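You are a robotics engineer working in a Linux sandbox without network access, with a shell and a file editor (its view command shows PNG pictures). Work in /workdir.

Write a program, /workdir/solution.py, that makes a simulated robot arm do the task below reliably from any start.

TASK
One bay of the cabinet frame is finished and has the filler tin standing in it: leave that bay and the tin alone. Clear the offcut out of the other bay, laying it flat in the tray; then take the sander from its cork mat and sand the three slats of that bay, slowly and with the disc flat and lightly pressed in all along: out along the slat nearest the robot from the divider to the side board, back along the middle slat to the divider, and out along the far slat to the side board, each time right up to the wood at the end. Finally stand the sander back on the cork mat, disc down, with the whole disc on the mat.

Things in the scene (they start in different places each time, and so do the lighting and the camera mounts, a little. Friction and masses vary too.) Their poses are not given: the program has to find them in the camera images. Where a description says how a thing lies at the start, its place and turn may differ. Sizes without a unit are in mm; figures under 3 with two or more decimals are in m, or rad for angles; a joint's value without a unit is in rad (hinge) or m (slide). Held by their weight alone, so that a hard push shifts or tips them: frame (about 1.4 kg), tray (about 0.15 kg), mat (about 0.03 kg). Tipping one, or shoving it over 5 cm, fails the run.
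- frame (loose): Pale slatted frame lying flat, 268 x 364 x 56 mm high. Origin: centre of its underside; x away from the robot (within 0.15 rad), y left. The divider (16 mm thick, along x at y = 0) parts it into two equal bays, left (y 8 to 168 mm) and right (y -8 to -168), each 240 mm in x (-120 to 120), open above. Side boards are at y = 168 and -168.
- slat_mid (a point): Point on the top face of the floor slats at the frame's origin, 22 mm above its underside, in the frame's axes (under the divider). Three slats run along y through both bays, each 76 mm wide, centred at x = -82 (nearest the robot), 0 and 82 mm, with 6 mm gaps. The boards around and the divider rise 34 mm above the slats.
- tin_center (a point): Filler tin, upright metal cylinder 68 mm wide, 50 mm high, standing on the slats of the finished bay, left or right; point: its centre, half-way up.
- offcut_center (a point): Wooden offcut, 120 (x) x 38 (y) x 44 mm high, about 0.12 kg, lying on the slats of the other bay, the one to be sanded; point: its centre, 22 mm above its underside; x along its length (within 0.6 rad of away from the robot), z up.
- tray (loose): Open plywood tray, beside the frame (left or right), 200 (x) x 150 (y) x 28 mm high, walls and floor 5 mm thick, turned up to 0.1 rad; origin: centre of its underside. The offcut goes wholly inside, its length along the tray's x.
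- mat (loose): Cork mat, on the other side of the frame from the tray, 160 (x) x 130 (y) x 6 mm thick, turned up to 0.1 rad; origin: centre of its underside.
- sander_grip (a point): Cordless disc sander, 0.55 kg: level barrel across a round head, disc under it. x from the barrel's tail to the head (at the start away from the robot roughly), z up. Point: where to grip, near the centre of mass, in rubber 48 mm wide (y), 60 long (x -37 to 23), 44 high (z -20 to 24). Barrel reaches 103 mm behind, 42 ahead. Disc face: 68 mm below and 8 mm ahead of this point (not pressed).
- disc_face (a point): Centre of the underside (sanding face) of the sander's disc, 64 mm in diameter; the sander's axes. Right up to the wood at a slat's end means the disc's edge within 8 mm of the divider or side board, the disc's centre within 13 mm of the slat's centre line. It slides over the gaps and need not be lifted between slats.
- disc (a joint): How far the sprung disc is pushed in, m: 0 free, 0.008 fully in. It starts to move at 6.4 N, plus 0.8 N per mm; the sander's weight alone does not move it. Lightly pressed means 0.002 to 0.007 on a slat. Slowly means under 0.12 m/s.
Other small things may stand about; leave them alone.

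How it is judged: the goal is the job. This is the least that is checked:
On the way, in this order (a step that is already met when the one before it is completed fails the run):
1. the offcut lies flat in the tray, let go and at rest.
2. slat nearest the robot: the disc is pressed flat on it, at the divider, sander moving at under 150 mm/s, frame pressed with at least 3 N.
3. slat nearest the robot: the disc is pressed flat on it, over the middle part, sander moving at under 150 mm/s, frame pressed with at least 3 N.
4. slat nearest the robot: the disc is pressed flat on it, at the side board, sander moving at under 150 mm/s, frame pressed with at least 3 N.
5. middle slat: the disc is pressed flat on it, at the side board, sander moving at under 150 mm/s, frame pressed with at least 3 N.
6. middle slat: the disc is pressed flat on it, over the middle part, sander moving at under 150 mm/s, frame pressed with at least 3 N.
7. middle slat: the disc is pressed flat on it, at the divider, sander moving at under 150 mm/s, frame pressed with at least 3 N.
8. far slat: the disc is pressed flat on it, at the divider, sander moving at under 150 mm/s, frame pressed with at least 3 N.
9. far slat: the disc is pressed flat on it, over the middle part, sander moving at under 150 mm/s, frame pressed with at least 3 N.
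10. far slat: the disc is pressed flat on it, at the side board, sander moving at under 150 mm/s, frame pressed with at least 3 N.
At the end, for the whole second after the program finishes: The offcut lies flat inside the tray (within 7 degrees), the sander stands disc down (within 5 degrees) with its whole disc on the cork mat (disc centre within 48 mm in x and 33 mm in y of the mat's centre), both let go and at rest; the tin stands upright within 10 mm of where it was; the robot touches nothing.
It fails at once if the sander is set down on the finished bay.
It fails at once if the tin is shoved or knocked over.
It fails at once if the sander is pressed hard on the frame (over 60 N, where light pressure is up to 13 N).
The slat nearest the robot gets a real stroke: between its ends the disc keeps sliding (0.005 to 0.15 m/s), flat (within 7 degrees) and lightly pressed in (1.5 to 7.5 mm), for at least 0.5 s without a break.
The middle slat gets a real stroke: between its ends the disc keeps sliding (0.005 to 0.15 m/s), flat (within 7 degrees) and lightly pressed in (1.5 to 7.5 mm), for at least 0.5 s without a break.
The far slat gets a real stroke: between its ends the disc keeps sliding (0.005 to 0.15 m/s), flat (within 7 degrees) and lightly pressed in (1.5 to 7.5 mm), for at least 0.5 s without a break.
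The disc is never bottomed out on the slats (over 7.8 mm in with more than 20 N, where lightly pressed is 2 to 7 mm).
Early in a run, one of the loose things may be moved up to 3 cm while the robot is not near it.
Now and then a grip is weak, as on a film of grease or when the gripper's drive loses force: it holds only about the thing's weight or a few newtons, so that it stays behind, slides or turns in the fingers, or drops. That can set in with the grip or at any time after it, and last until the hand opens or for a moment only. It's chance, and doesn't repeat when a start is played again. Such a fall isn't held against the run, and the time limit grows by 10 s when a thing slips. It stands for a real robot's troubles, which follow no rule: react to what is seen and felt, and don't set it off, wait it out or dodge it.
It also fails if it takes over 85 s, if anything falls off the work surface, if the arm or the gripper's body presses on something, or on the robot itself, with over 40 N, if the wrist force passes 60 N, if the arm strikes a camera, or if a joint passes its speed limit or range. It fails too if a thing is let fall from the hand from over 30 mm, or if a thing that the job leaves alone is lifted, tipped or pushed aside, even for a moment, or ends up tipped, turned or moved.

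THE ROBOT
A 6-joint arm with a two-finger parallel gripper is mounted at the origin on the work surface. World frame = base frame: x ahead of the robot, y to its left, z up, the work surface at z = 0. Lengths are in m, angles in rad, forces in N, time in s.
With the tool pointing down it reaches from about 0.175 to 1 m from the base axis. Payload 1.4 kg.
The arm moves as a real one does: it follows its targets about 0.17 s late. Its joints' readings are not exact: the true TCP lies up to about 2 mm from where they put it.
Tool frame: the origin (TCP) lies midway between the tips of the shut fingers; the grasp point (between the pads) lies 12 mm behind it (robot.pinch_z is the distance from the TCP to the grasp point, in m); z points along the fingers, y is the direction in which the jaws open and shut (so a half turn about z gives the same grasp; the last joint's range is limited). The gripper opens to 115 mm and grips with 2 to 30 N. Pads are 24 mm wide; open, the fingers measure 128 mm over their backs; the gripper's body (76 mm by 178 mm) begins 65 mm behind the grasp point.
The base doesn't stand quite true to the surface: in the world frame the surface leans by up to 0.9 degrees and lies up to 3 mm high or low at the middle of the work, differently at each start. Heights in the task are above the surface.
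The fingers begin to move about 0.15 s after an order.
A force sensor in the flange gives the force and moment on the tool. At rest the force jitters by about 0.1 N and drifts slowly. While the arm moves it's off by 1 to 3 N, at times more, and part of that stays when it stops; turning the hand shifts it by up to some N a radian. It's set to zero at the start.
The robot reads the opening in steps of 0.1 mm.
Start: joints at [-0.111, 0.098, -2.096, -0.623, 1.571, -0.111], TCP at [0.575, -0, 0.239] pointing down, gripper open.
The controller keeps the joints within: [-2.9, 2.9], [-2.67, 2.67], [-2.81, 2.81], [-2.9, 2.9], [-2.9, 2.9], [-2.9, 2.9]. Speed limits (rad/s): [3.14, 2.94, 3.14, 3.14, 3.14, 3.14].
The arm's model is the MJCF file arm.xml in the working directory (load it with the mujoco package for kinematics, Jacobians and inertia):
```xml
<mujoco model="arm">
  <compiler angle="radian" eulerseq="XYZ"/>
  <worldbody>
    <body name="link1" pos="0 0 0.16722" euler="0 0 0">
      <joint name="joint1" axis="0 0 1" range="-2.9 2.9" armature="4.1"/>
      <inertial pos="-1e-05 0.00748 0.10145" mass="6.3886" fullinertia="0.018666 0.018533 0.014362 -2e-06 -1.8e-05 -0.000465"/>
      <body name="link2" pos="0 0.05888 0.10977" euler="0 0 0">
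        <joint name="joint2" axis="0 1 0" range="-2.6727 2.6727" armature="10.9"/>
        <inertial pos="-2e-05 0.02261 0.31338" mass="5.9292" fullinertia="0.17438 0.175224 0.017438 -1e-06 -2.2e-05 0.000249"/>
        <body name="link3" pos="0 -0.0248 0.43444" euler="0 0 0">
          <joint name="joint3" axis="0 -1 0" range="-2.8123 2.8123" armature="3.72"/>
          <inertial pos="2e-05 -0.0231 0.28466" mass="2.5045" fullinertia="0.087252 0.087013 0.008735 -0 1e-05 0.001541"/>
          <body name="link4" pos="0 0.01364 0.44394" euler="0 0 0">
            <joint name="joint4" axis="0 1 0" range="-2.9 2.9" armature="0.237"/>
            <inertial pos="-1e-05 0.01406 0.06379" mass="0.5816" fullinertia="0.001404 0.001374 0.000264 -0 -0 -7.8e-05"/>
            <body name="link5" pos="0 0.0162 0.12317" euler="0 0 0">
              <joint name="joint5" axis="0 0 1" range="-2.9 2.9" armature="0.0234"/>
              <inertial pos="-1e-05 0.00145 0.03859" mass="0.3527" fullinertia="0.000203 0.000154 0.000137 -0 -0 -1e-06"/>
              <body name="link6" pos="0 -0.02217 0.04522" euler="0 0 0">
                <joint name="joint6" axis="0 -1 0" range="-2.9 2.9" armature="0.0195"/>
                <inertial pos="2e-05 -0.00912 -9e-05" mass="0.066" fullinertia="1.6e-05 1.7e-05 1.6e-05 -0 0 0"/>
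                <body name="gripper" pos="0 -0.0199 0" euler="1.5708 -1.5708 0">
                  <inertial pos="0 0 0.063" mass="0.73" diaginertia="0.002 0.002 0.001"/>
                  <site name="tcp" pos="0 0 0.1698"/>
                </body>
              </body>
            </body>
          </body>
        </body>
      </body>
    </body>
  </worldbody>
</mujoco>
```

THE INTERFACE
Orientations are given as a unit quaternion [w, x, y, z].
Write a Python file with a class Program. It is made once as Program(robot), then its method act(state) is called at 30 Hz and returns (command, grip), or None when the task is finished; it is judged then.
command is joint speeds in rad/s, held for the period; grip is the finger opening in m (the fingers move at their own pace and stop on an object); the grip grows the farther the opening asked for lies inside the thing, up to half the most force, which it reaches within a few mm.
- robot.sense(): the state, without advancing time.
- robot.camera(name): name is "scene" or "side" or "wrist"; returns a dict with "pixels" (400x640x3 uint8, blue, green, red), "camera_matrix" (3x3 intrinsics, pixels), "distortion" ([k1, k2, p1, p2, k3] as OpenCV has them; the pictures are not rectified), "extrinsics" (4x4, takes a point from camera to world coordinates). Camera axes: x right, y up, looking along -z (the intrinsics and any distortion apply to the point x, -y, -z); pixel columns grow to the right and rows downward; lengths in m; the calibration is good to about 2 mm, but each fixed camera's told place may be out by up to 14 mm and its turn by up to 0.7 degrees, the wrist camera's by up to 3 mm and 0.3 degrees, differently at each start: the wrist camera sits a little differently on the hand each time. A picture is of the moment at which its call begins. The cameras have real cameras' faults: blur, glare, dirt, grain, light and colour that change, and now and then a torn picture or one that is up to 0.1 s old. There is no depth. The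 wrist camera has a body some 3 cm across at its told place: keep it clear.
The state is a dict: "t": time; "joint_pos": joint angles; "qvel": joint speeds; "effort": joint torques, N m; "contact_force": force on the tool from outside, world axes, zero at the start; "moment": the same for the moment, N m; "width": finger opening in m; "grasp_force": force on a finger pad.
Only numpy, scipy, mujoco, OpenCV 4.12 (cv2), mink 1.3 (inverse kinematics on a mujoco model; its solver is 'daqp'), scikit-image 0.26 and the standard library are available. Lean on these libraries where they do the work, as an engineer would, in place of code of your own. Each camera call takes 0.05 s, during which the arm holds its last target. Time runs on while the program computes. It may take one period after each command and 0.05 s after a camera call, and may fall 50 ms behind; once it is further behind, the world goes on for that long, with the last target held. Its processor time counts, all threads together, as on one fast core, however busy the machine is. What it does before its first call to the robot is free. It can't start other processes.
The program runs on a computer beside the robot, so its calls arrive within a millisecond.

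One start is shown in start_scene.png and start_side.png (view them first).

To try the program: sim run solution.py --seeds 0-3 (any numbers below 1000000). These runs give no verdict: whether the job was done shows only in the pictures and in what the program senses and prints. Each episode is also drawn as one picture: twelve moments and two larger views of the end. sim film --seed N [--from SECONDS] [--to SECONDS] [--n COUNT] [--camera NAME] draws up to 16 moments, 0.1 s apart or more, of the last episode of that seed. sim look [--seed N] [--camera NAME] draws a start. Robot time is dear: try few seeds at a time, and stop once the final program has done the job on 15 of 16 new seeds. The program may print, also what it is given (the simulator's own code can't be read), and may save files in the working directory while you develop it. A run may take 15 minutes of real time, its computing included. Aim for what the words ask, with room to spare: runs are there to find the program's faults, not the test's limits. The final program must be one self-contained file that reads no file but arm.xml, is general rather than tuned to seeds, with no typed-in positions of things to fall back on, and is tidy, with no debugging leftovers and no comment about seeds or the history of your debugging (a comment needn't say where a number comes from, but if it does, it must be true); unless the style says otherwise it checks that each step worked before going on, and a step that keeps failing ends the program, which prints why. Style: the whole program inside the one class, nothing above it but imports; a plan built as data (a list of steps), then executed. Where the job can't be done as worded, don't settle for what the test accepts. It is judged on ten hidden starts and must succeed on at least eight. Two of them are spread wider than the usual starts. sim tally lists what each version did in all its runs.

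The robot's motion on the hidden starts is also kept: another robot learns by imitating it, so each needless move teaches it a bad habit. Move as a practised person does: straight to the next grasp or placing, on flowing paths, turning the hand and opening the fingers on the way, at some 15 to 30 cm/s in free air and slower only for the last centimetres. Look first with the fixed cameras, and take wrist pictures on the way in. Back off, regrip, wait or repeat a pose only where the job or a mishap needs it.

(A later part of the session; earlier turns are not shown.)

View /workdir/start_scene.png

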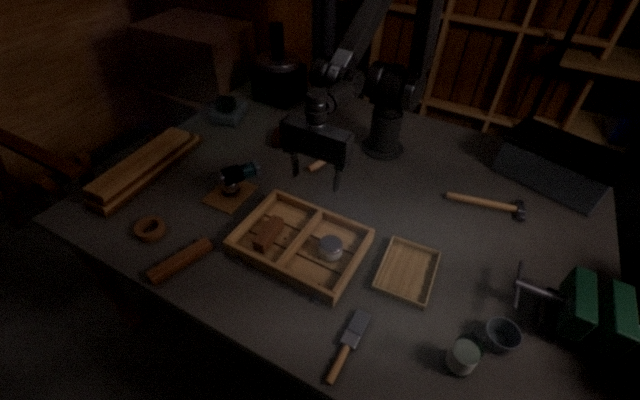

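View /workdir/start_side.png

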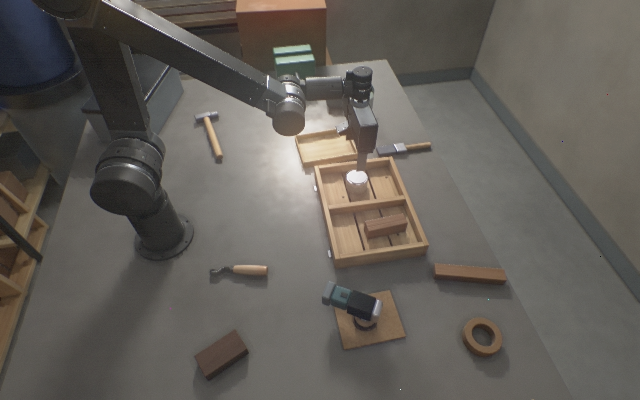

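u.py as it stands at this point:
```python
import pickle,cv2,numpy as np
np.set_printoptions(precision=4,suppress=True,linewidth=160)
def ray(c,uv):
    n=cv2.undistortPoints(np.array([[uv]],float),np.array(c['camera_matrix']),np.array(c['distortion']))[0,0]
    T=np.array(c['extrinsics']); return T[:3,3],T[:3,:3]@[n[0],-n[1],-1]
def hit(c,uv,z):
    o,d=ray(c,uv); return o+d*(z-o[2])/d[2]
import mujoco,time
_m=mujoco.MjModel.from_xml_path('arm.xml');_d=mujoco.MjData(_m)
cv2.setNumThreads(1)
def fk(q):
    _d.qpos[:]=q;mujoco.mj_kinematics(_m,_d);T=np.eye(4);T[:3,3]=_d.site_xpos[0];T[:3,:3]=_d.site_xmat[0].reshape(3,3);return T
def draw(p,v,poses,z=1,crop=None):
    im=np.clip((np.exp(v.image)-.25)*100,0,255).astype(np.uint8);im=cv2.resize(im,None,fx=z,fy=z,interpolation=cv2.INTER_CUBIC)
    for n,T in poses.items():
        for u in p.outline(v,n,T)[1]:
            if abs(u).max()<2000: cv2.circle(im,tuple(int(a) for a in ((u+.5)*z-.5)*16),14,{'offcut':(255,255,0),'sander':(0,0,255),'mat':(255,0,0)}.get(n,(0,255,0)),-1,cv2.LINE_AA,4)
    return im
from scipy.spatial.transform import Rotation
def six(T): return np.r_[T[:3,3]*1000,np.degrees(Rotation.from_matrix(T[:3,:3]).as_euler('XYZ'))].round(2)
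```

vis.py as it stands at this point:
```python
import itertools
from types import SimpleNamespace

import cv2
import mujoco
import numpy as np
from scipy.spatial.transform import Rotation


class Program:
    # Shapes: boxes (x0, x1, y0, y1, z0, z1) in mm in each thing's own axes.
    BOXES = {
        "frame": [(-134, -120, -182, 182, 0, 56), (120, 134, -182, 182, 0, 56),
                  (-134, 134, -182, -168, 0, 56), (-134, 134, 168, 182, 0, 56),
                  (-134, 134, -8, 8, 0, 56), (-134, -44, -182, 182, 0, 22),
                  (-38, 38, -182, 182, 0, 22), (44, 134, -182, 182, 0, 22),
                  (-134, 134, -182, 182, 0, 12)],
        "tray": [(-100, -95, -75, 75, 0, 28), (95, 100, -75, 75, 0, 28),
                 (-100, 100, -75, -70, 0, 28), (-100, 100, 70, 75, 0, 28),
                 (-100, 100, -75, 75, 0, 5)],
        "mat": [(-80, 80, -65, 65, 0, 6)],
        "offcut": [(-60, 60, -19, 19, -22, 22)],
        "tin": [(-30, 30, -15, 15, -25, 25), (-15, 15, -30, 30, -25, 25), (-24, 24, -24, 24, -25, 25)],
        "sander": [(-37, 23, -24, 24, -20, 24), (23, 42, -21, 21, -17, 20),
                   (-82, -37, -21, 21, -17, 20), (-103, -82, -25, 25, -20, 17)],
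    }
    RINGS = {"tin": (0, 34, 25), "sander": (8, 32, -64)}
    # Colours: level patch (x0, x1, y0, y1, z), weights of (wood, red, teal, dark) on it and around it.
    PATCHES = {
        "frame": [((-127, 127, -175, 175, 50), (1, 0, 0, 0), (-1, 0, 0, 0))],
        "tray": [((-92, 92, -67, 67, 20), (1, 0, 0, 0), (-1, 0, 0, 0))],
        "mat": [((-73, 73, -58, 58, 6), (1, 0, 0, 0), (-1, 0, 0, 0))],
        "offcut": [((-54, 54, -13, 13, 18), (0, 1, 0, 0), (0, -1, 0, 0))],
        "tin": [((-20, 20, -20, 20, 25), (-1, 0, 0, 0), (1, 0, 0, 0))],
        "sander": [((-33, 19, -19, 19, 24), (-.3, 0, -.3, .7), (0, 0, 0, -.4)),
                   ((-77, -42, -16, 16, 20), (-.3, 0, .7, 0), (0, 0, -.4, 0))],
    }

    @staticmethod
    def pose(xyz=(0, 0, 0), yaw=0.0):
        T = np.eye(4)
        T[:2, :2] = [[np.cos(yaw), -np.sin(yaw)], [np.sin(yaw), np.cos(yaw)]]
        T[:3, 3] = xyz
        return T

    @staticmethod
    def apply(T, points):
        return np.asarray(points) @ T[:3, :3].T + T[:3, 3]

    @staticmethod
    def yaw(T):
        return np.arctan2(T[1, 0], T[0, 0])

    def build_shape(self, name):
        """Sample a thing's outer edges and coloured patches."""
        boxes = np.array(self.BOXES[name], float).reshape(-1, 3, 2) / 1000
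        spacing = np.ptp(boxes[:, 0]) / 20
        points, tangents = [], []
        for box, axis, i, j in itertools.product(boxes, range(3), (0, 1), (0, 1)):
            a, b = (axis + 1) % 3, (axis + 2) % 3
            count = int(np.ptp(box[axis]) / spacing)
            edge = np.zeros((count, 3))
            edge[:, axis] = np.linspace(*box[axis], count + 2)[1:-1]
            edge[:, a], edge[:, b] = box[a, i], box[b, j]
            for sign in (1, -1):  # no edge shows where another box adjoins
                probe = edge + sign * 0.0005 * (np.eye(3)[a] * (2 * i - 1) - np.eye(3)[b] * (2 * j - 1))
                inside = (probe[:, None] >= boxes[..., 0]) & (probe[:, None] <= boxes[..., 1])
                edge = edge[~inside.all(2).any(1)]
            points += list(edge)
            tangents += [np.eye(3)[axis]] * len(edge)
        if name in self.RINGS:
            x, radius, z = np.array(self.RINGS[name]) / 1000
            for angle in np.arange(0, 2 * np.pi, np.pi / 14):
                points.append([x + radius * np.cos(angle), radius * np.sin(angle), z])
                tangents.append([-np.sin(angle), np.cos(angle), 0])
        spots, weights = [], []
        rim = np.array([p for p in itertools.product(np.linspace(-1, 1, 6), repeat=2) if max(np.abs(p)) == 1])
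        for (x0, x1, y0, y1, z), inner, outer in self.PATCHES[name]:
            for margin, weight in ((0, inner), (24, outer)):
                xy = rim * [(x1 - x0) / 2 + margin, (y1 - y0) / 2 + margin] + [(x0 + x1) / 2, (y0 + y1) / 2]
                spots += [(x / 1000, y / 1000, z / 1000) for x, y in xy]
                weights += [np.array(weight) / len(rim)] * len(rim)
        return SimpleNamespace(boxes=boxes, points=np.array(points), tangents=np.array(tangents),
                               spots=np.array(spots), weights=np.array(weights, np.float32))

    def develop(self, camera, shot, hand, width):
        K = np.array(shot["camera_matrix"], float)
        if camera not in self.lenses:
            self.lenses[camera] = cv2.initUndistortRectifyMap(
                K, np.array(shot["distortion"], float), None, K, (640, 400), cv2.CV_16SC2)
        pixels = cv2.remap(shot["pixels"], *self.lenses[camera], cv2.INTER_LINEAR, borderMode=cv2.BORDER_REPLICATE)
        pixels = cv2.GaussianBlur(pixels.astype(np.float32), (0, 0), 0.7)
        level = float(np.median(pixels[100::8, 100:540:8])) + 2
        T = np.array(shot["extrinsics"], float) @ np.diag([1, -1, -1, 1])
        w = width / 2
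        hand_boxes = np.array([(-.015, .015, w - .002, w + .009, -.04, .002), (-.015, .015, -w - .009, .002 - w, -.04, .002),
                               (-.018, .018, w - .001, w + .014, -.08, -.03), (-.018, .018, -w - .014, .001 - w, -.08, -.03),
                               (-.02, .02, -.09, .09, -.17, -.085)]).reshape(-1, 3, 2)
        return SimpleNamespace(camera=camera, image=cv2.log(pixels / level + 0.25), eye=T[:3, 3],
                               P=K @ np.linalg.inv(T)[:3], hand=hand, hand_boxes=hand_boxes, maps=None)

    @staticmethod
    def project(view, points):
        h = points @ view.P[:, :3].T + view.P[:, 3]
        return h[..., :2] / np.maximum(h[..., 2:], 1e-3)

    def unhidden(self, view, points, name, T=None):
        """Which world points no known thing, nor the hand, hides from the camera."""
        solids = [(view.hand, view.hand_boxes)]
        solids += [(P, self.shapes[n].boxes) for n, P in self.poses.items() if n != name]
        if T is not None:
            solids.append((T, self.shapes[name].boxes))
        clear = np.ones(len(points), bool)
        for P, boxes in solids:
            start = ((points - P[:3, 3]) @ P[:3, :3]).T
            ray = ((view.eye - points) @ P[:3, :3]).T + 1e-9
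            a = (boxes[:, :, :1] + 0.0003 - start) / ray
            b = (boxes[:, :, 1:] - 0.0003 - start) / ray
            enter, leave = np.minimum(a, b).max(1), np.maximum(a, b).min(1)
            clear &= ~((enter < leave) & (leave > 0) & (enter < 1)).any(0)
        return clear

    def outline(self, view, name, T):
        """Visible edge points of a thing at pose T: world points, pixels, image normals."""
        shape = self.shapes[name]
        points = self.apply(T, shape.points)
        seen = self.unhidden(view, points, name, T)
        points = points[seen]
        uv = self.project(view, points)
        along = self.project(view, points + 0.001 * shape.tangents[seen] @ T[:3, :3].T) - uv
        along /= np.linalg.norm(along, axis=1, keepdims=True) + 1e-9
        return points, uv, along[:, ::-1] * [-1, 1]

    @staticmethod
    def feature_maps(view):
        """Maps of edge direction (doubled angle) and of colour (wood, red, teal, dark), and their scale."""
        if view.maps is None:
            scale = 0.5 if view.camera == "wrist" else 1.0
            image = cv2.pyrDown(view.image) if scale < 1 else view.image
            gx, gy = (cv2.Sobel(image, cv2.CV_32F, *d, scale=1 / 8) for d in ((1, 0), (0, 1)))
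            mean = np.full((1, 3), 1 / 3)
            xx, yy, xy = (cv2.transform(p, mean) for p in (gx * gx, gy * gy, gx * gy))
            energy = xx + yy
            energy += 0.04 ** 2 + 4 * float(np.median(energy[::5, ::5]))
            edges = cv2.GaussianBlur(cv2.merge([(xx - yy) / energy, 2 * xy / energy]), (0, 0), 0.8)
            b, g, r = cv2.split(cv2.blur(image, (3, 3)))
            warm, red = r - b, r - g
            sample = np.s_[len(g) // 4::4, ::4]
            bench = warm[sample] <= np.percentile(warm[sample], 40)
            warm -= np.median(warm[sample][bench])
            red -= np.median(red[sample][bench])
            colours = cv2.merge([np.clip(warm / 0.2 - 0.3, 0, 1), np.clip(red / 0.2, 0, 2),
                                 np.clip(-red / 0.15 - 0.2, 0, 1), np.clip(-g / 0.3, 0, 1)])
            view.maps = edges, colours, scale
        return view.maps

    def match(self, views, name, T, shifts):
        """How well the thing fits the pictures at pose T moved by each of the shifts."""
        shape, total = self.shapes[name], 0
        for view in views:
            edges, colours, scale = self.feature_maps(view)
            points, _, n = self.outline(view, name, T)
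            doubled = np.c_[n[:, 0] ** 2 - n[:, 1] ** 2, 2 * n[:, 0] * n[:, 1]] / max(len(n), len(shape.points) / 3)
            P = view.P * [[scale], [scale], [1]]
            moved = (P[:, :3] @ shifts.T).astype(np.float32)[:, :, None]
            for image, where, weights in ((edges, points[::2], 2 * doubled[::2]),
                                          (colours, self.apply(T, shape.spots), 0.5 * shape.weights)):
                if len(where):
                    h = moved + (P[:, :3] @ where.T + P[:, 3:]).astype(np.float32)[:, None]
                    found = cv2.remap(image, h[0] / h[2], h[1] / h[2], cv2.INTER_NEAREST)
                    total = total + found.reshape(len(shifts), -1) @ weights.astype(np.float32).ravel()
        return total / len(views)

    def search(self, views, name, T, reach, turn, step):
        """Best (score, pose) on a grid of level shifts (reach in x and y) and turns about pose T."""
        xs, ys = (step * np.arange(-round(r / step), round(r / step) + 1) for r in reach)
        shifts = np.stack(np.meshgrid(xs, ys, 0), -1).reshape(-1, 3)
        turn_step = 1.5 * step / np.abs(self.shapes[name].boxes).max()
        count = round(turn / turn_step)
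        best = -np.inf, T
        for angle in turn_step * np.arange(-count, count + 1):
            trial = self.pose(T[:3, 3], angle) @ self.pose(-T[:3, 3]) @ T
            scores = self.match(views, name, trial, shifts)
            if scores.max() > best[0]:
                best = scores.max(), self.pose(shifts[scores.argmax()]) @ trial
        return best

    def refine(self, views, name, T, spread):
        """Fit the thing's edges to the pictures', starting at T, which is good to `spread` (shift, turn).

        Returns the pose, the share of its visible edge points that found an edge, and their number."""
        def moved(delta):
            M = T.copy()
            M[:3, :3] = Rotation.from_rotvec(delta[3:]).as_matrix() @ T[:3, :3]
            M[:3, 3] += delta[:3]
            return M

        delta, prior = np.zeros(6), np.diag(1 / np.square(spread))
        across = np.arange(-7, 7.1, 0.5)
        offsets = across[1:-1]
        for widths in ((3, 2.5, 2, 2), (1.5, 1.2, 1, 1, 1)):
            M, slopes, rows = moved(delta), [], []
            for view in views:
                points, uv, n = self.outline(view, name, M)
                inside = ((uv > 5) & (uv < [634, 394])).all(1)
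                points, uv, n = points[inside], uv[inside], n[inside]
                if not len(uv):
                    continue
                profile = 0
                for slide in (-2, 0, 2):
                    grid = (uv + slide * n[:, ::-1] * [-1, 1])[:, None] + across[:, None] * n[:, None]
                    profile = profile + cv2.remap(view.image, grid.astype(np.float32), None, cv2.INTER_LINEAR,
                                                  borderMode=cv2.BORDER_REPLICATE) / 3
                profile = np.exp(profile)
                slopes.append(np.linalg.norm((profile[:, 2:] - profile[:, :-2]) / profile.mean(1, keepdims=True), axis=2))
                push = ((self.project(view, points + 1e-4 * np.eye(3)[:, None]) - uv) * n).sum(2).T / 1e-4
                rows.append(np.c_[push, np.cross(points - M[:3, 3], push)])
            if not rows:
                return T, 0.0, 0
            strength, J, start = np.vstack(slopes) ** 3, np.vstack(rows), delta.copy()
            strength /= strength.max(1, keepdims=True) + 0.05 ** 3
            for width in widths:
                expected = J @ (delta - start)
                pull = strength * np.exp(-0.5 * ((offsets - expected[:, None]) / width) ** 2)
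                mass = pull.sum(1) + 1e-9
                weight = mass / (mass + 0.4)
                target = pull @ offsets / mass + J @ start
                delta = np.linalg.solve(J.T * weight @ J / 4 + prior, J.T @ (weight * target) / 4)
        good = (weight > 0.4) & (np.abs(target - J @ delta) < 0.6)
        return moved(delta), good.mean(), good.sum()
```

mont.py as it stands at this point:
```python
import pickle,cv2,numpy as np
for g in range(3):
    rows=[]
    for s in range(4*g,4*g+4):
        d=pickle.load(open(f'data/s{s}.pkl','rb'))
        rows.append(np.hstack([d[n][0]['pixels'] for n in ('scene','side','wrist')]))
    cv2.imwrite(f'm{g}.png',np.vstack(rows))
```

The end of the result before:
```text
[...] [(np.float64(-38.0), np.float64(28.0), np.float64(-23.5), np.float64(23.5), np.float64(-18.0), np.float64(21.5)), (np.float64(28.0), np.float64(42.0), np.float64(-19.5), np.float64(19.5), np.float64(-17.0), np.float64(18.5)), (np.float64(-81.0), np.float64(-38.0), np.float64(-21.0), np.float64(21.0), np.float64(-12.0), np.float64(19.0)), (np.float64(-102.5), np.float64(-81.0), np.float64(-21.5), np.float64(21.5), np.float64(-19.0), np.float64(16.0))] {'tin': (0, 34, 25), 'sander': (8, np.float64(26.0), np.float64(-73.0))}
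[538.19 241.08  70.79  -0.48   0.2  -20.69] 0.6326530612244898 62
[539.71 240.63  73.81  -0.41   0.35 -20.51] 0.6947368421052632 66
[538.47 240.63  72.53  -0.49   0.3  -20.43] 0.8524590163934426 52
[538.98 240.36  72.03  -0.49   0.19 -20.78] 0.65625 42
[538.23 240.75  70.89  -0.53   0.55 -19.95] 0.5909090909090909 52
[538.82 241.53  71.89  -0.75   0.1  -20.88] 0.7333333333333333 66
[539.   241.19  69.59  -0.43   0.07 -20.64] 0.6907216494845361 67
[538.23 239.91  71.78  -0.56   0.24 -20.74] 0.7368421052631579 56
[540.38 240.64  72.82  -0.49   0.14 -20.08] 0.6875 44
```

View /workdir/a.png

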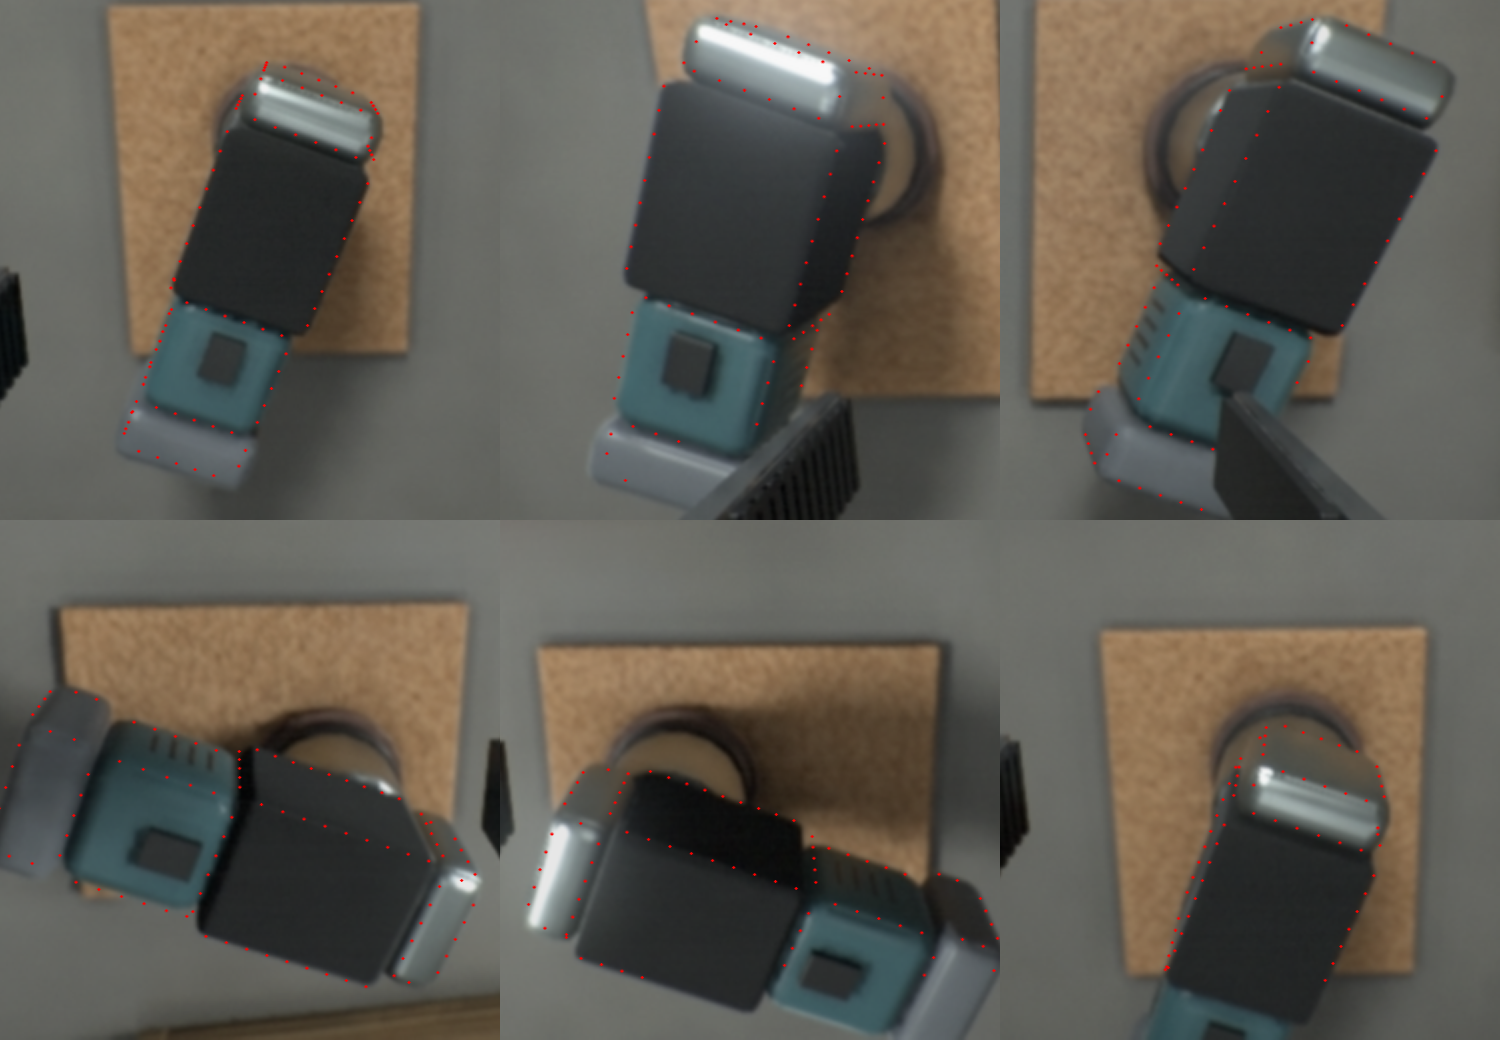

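```bash
cd /workdir; python3 - <<'E'
s=open('vis.py').read()
s=s.replace('''[(-37, 23, -24, 24, -20, 24), (23, 42, -21, 21, -17, 20),
                   (-82, -37, -21, 21, -17, 20), (-103, -82, -25, 25, -20, 17)]''','''[(-37, 23, -23.5, 23.5, -19, 23), (23, 41, -20.5, 20.5, -16, 20),
                   (-82, -37, -20, 20, -13, 19), (-102, -82, -23.5, 23.5, -17, 20)]''')
s=s.replace('''        if name in self.RINGS:
''','''        if name == "tin":  # its boxes only serve to hide other things
            points, tangents = [], []
        if name in self.RINGS:
''')
s+='''
    LEVEL = np.array([0.01, 0.01, 0.003, 0.005, 0.005, 0.1])

    def resting(self, x, y, height, yaw=0.0):
        """Pose at a height over the bench, whose plane is taken from the frame."""
        F = self.poses["frame"]
        T = F @ self.pose(yaw=yaw - self.yaw(F))
        T[:3, 3] = x, y, F[2, 3] + height - F[:2, 2] @ ([x, y] - F[:2, 3])
        return T

    def locate(self, views, name, T, reach, turn, step=0.005, spread=LEVEL):
        T = self.search(views, name, T, reach, turn, step)[1]
        T, share, count = self.refine(views, name, T, spread)
        return self.match(views, name, T, np.zeros((1, 3)))[0], T, share

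    def survey(self, views):
        wrist, side, scene = views
        self.poses = {}
        below = self.pose((wrist.hand[0, 3] - 0.02, wrist.hand[1, 3], 0))
        score, F, share = self.locate([wrist], "frame", below, (0.18, 0.2), 0.22, 0.004, [.01, .01, .005, .01, .01, .1])
        F = self.refine([wrist], "frame", F, [.01, .01, .005, .01, .01, .1])[0]
        self.poses["frame"] = F
        info = [("F", score, share)]
        for view in (side, scene):
            score, seen, share = self.locate([view], "frame", F, (0.05, 0.05), 0, 0.003, [.01, .01, .008, .007, .007, .01])
            error = seen @ np.linalg.inv(F)
            view.P, view.eye = view.P @ error, self.apply(np.linalg.inv(error), view.eye)
            info.append((view.camera, score, share))
        options = []
        for s in (1, -1):
            o = self.locate(views, "offcut", F @ self.pose((0, 0.088 * s, 0.044)), (0.06, 0.05), 0.8, 0.004)
            t = self.locate(views, "tin", F @ self.pose((0, -0.088 * s, 0.047)), (0.09, 0.055), 0, 0.004)
            options.append((o[0] + t[0], o, t))
            info.append(("o,t", o[0], t[0]))
        _, o, t = max(options, key=lambda a: a[0])
        self.poses.update(offcut=o[1], tin=t[1])
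        options = []
        for s in (1, -1):
            t = self.locate(views, "tray", self.resting(F[0, 3] - .04, F[1, 3] + 0.36 * s, 0), (0.2, 0.13), 0.16)
            m = self.locate(views, "mat", self.resting(F[0, 3] - .04, F[1, 3] - 0.36 * s, 0), (0.2, 0.13), 0.12)
            d = self.locate(views, "sander", m[1] @ self.pose((0, 0, 0.074)), (0.055, 0.045), 0.9)
            options.append((t[0] + m[0] + d[0], t, m, d))
            info.append(("t,m,s", t[0], m[0], d[0]))
        _, t, m, d = max(options, key=lambda a: a[0])
        self.poses.update(tray=t[1], mat=m[1], sander=d[1])
        return info
'''
open('vis.py','w').write(s)
E
cat > t3.py <<'E'
from u import *
from vis import Program
p=Program();p.lenses={};p.shapes={n:p.build_shape(n) for n in p.BOXES}
R=[]
for s in range(12):
    d=pickle.load(open(f'data/s{s}.pkl','rb'));st=d['state'];t=time.time()
    V=[p.develop(n,d[n][0],fk(st['joint_pos']),st['width']) for n in('wrist','side','scene')]
    info=p.survey(V);print(s,round(time.time()-t,2),' | '.join(i[0]+' '+' '.join('%.2f'%a for a in i[1:]) for i in info))
    print('    ',six(p.poses['frame']),*[(n,six(T)[[0,1,5]].round().tolist()) for n,T in p.poses.items() if n in('tray','mat','sander')],six(np.linalg.inv(p.poses['frame'])@p.poses['offcut'])[[0,1,2,5]].round())
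    R.append(np.hstack([cv2.resize(draw(p,V[0],p.poses),(512,320),interpolation=3),draw(p,V[1],p.poses)[80:,230:470]]))
cv2.imwrite('a.png',np.vstack([np.hstack(R[i:i+2]) for i in range(0,12,2)]))
E
OMP_NUM_THREADS=1 python3 t3.py
```

View /workdir/a.png

```text
0 0.51 F 0.62 0.43 | side 0.82 0.69 | scene 0.71 0.52 | o,t 0.43 0.81 | o,t 0.34 0.24 | t,m,s 0.22 0.58 0.03 | t,m,s 0.86 0.43 0.42
     [495.7   78.71   1.57   1.02   2.03  -6.5 ] ('tray', [421.0, -230.0, 3.0]) ('mat', [448.0, 440.0, -6.0]) ('sander', [428.0, 440.0, 30.0]) [  3.  86.  46. -22.]
1 0.45 F 0.84 0.77 | side 0.77 0.52 | scene 0.74 0.53 | o,t 0.19 0.17 | o,t 0.68 0.73 | t,m,s 0.33 0.37 -0.03 | t,m,s 0.54 0.74 0.93
     [616.33 -60.88  -1.6    0.08   0.75   6.21] ('tray', [545.0, -419.0, -2.0]) ('mat', [521.0, 251.0, -0.0]) ('sander', [537.0, 246.0, -19.0]) [-19. -83.  54.  10.]
2 0.44 F 1.06 0.85 | side 0.87 0.77 | scene 0.68 0.54 | o,t 0.67 0.96 | o,t 0.28 0.26 | t,m,s 0.30 0.63 0.01 | t,m,s 0.91 0.46 0.37
     [539.27  82.16  -0.7    0.49  -0.    -5.81] ('tray', [452.0, -236.0, -6.0]) ('mat', [483.0, 433.0, -3.0]) ('sander', [472.0, 443.0, -0.0]) [16. 87. 44. -6.]
3 0.44 F 1.14 0.85 | side 1.00 0.67 | scene 0.67 0.78 | o,t 0.58 0.29 | o,t 0.47 0.90 | t,m,s 0.38 0.40 -0.01 | t,m,s 0.63 0.82 0.69
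     [530.44 -98.83  -1.     0.11  -0.73   1.14] ('tray', [500.0, -433.0, -3.0]) ('mat', [433.0, 243.0, 1.0]) ('sander', [433.0, 260.0, -22.0]) [ 44. -92.  43. -23.]
4 0.43 F 1.05 0.82 | side 0.86 0.75 | scene 0.60 0.38 | o,t 0.37 0.17 | o,t 0.43 0.92 | t,m,s 0.90 0.39 0.40 | t,m,s 0.18 0.64 -0.04
     [545.73 -91.7   -0.21  -0.18   0.37  -4.4 ] ('tray', [458.0, 259.0, -1.0]) ('mat', [507.0, -437.0, 0.0]) ('sander', [528.0, -449.0, 30.0]) [ -14. -124.   43.    6.]
5 0.44 F 1.09 0.85 | side 0.63 0.71 | scene 0.56 0.74 | o,t 0.58 0.77 | o,t 0.36 0.31 | t,m,s 0.49 0.74 0.67 | t,m,s 0.35 0.35 0.12
     [562.18 106.57  -1.08   0.72   0.07  -0.1 ] ('tray', [496.0, 451.0, 3.0]) ('mat', [457.0, -205.0, 5.0]) ('sander', [481.0, -184.0, 8.0]) [-21.  87.  45. -18.]
6 0.43 F 1.07 0.55 | side 0.71 0.45 | scene 0.69 0.59 | o,t 0.45 0.87 | o,t 0.24 0.21 | t,m,s 0.60 0.77 0.66 | t,m,s 0.40 0.46 0.10
     [492.77  57.08   3.3    0.53   1.66  -1.74] ('tray', [458.0, 403.0, -2.0]) ('mat', [433.0, -285.0, 5.0]) ('sander', [417.0, -282.0, -24.0]) [-28.  95.  43.   6.]
7 0.45 F 1.02 0.79 | side 0.77 0.76 | scene 0.50 0.39 | o,t 0.50 0.69 | o,t 0.23 0.24 | t,m,s 0.10 0.49 -0.02 | t,m,s 0.74 0.48 0.43
     [462.93  28.88   2.38   0.54  -0.05  -3.65] ('tray', [413.0, -325.0, 3.0]) ('mat', [359.0, 355.0, 0.0]) ('sander', [371.0, 341.0, 33.0]) [ 25.  91.  45. -13.]
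8 0.46 F 1.09 0.81 | side 0.77 0.70 | scene 0.80 0.40 | o,t 0.57 0.82 | o,t 0.26 0.21 | t,m,s 0.85 0.59 0.52 | t,m,s 0.32 0.57 -0.01
     [534.57 -29.92   0.3   -0.51   0.12   3.83] ('tray', [504.0, 271.0, -0.0]) ('mat', [427.0, -387.0, -2.0]) ('sander', [443.0, -374.0, 4.0]) [ 7. 90. 42. 19.]
9 0.45 F 1.09 0.94 | side 0.82 0.64 | scene 0.78 0.74 | o,t 0.25 0.16 | o,t 0.50 0.88 | t,m,s 0.27 0.59 -0.03 | t,m,s 0.83 0.64 0.45
     [520.19  41.03  -1.62  -0.33   0.32   3.57] ('tray', [407.0, -284.0, 1.0]) ('mat', [409.0, 384.0, 3.0]) ('sander', [402.0, 381.0, -6.0]) [  6. -75.  43.  -4.]
10 0.44 F 1.15 0.90 | side 0.89 0.80 | scene 0.52 0.37 | o,t 0.24 0.26 | o,t 0.44 0.84 | t,m,s 0.85 0.60 0.38 | t,m,s 0.24 0.56 0.01
     [ 511.37 -113.21   -1.33    0.27    0.56   -0.77] ('tray', [456.0, 231.0, -4.0]) ('mat', [416.0, -417.0, 5.0]) ('sander', [411.0, -422.0, 3.0]) [-24. -90.  44. -18.]
11 0.45 F 1.04 0.87 | side 0.54 0.65 | scene 0.59 0.73 | o,t 0.49 0.86 | o,t 0.58 0.24 | t,m,s 0.53 0.64 0.64 | t,m,s 0.27 0.41 0.01
     [525.52  42.89  -4.45  -0.45  -0.37  -6.54] ('tray', [435.0, 390.0, -4.0]) ('mat', [513.0, -287.0, 0.0]) ('sander', [539.0, -299.0, -1.0]) [  4. 105.  44.  15.]
```

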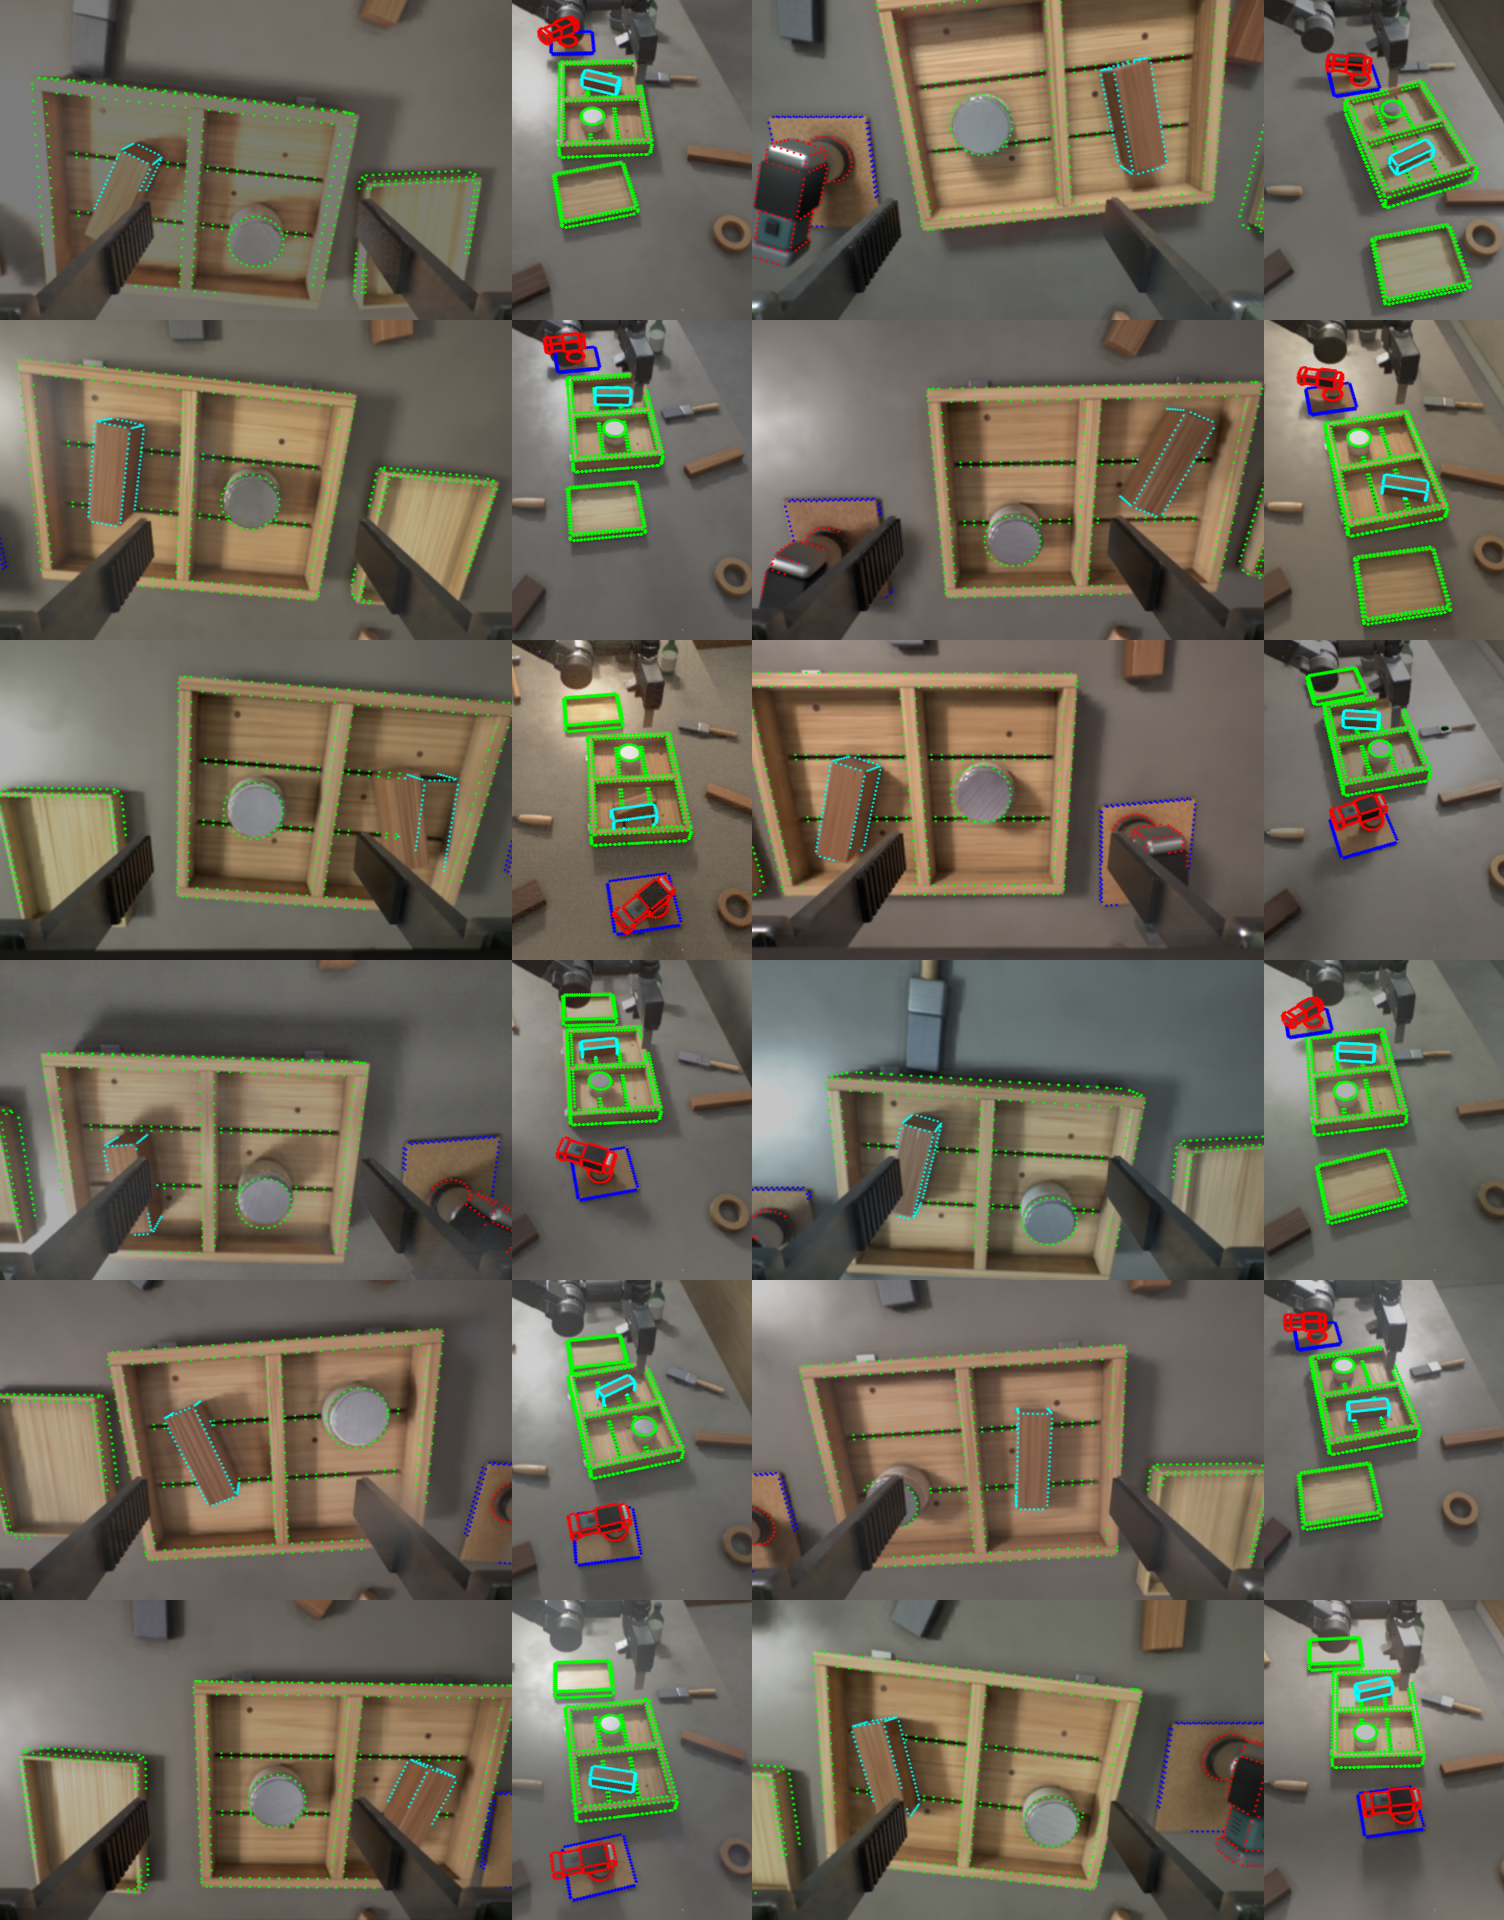

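```bash
cd /workdir; python3 - <<'E'
s=open('vis.py').read()
s=s.replace("np.clip(red / 0.2, 0, 2)","np.clip((red - 0.3 * abs(warm)) / 0.08, 0, 2.5)")
s=s.replace("/ max(len(n), len(shape.points) / 3)","/ (0.55 * len(shape.points))")
s=s.replace('''            P = view.P * [[scale]''','''            spots = self.apply(T, shape.spots)
            tint = 0.5 * shape.weights * self.unhidden(view, spots, name)[:, None]
            P = view.P * [[scale]''').replace("(colours, self.apply(T, shape.spots), 0.5 * shape.weights)","(colours, spots, tint)")
s=s.replace("weight @ J / 4 + prior, J.T @ (weight * target) / 4","weight @ J / 16 + prior, J.T @ (weight * target) / 16")
open('vis.py','w').write(s)
s=open('t3.py').read()
s=s.replace("    R.append(np.hstack([cv2.resize(draw(p,V[0],p.poses),(512,320),interpolation=3),draw(p,V[1],p.poses)[80:,230:470]]))","    R.append(np.hstack([V[0].maps[1][...,1],V[1].maps[1][110:310,240:440,1],V[2].maps[1][130:330,200:430,1]])*100)")
open('t3.py','w').write(s)
E
OMP_NUM_THREADS=1 python3 t3.py
```

View /workdir/a.png

```text
0 0.59 F 0.60 0.42 | side 0.82 0.67 | scene 0.81 0.43 | o,t 0.54 1.06 | o,t 0.44 0.35 | t,m,s 0.25 0.64 0.01 | t,m,s 0.91 0.46 0.48
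     [496.66  78.16   3.     0.61   0.89  -6.47] ('tray', [423.0, -229.0, 3.0]) ('mat', [447.0, 439.0, -7.0]) ('sander', [425.0, 443.0, 31.0]) [  3.  85.  45. -22.]
1 0.53 F 0.77 0.73 | side 0.93 0.43 | scene 0.91 0.49 | o,t 0.20 0.27 | o,t 1.02 0.94 | t,m,s 0.34 0.49 -0.04 | t,m,s 0.66 0.87 1.00
     [616.39 -60.87  -1.56   0.07   0.45   6.22] ('tray', [545.0, -417.0, -2.0]) ('mat', [521.0, 249.0, 0.0]) ('sander', [538.0, 243.0, -20.0]) [-18. -87.  46.  11.]
2 0.52 F 0.93 0.84 | side 0.89 0.77 | scene 0.88 0.53 | o,t 0.96 1.28 | o,t 0.24 0.45 | t,m,s 0.36 0.64 0.02 | t,m,s 0.95 0.55 0.43
     [539.31  82.14  -0.64   0.4   -0.04  -5.8 ] ('tray', [452.0, -236.0, -6.0]) ('mat', [482.0, 433.0, -2.0]) ('sander', [470.0, 443.0, -0.0]) [16. 87. 44. -6.]
3 0.53 F 0.98 0.84 | side 1.21 0.70 | scene 0.88 0.77 | o,t 0.46 0.41 | o,t 0.58 1.24 | t,m,s 0.31 0.52 -0.01 | t,m,s 0.79 0.81 0.64
     [530.24 -98.86  -1.31   0.04  -0.46   1.14] ('tray', [500.0, -433.0, -3.0]) ('mat', [434.0, 242.0, 1.0]) ('sander', [434.0, 259.0, -22.0]) [ 43. -92.  44. -23.]
4 0.52 F 0.94 0.83 | side 0.92 0.77 | scene 0.78 0.40 | o,t 0.39 0.38 | o,t 0.59 1.29 | t,m,s 0.95 0.52 0.54 | t,m,s 0.20 0.71 0.04
     [545.83 -91.68  -0.07  -0.12   0.18  -4.4 ] ('tray', [457.0, 259.0, -1.0]) ('mat', [509.0, -438.0, 0.0]) ('sander', [528.0, -449.0, 31.0]) [ -9. -91.  44.  19.]
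5 0.53 F 0.96 0.82 | side 0.75 0.70 | scene 0.72 0.75 | o,t 0.87 1.05 | o,t 0.22 0.48 | t,m,s 0.61 0.81 0.63 | t,m,s 0.39 0.39 0.17
     [562.23 106.54  -0.97   0.62   0.02  -0.1 ] ('tray', [498.0, 446.0, 3.0]) ('mat', [457.0, -205.0, 5.0]) ('sander', [481.0, -184.0, 8.0]) [-20.  87.  45. -18.]
6 0.53 F 0.98 0.51 | side 0.77 0.38 | scene 0.86 0.63 | o,t 0.44 1.09 | o,t 0.31 0.38 | t,m,s 0.72 0.82 0.63 | t,m,s 0.37 0.56 0.12
     [493.19  56.93   3.33   0.27   1.03  -1.7 ] ('tray', [461.0, 401.0, -2.0]) ('mat', [433.0, -283.0, 5.0]) ('sander', [416.0, -281.0, -26.0]) [-28.  95.  43.   6.]
7 0.52 F 0.78 0.80 | side 0.81 0.76 | scene 0.73 0.45 | o,t 0.71 0.99 | o,t 0.12 0.36 | t,m,s 0.23 0.62 0.01 | t,m,s 0.89 0.52 0.50
     [462.95  28.82   2.37   0.36  -0.06  -3.61] ('tray', [414.0, -326.0, 4.0]) ('mat', [359.0, 355.0, 0.0]) ('sander', [371.0, 342.0, 31.0]) [ 25.  91.  45. -13.]
8 0.51 F 0.86 0.78 | side 0.92 0.69 | scene 0.99 0.38 | o,t 0.72 1.15 | o,t 0.27 0.37 | t,m,s 0.93 0.69 0.60 | t,m,s 0.34 0.70 0.03
     [534.61 -29.91   0.32  -0.39   0.07   3.81] ('tray', [504.0, 271.0, -0.0]) ('mat', [427.0, -386.0, -3.0]) ('sander', [444.0, -375.0, 4.0]) [ 8. 90. 43. 19.]
9 0.48 F 0.91 0.94 | side 0.95 0.67 | scene 0.97 0.74 | o,t 0.15 0.26 | o,t 0.55 1.09 | t,m,s 0.31 0.65 -0.01 | t,m,s 0.81 0.70 0.50
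     [520.22  41.04  -1.6   -0.28   0.25   3.56] ('tray', [407.0, -284.0, 1.0]) ('mat', [409.0, 384.0, 4.0]) ('sander', [404.0, 380.0, -7.0]) [  6. -75.  43.  -4.]
10 0.51 F 1.18 0.88 | side 1.06 0.77 | scene 0.71 0.34 | o,t 0.15 0.24 | o,t 0.62 1.18 | t,m,s 0.87 0.80 0.40 | t,m,s 0.31 0.59 0.06
     [ 511.44 -113.21   -1.2     0.23    0.4    -0.77] ('tray', [455.0, 231.0, -4.0]) ('mat', [416.0, -418.0, 4.0]) ('sander', [412.0, -424.0, 2.0]) [-24. -90.  44. -18.]
11 0.51 F 0.88 0.87 | side 0.55 0.64 | scene 0.80 0.72 | o,t 0.64 1.24 | o,t 0.43 0.44 | t,m,s 0.55 0.75 0.73 | t,m,s 0.33 0.44 0.03
     [525.43  42.93  -4.56  -0.33  -0.26  -6.55] ('tray', [434.0, 390.0, -4.0]) ('mat', [513.0, -287.0, 0.0]) ('sander', [539.0, -299.0, -1.0]) [  4. 105.  44.  15.]
[ WARN:0@6.552] global loadsave.cpp:1063 imwrite_ Unsupported depth image for selected encoder is fallbacked to CV_8U.
```

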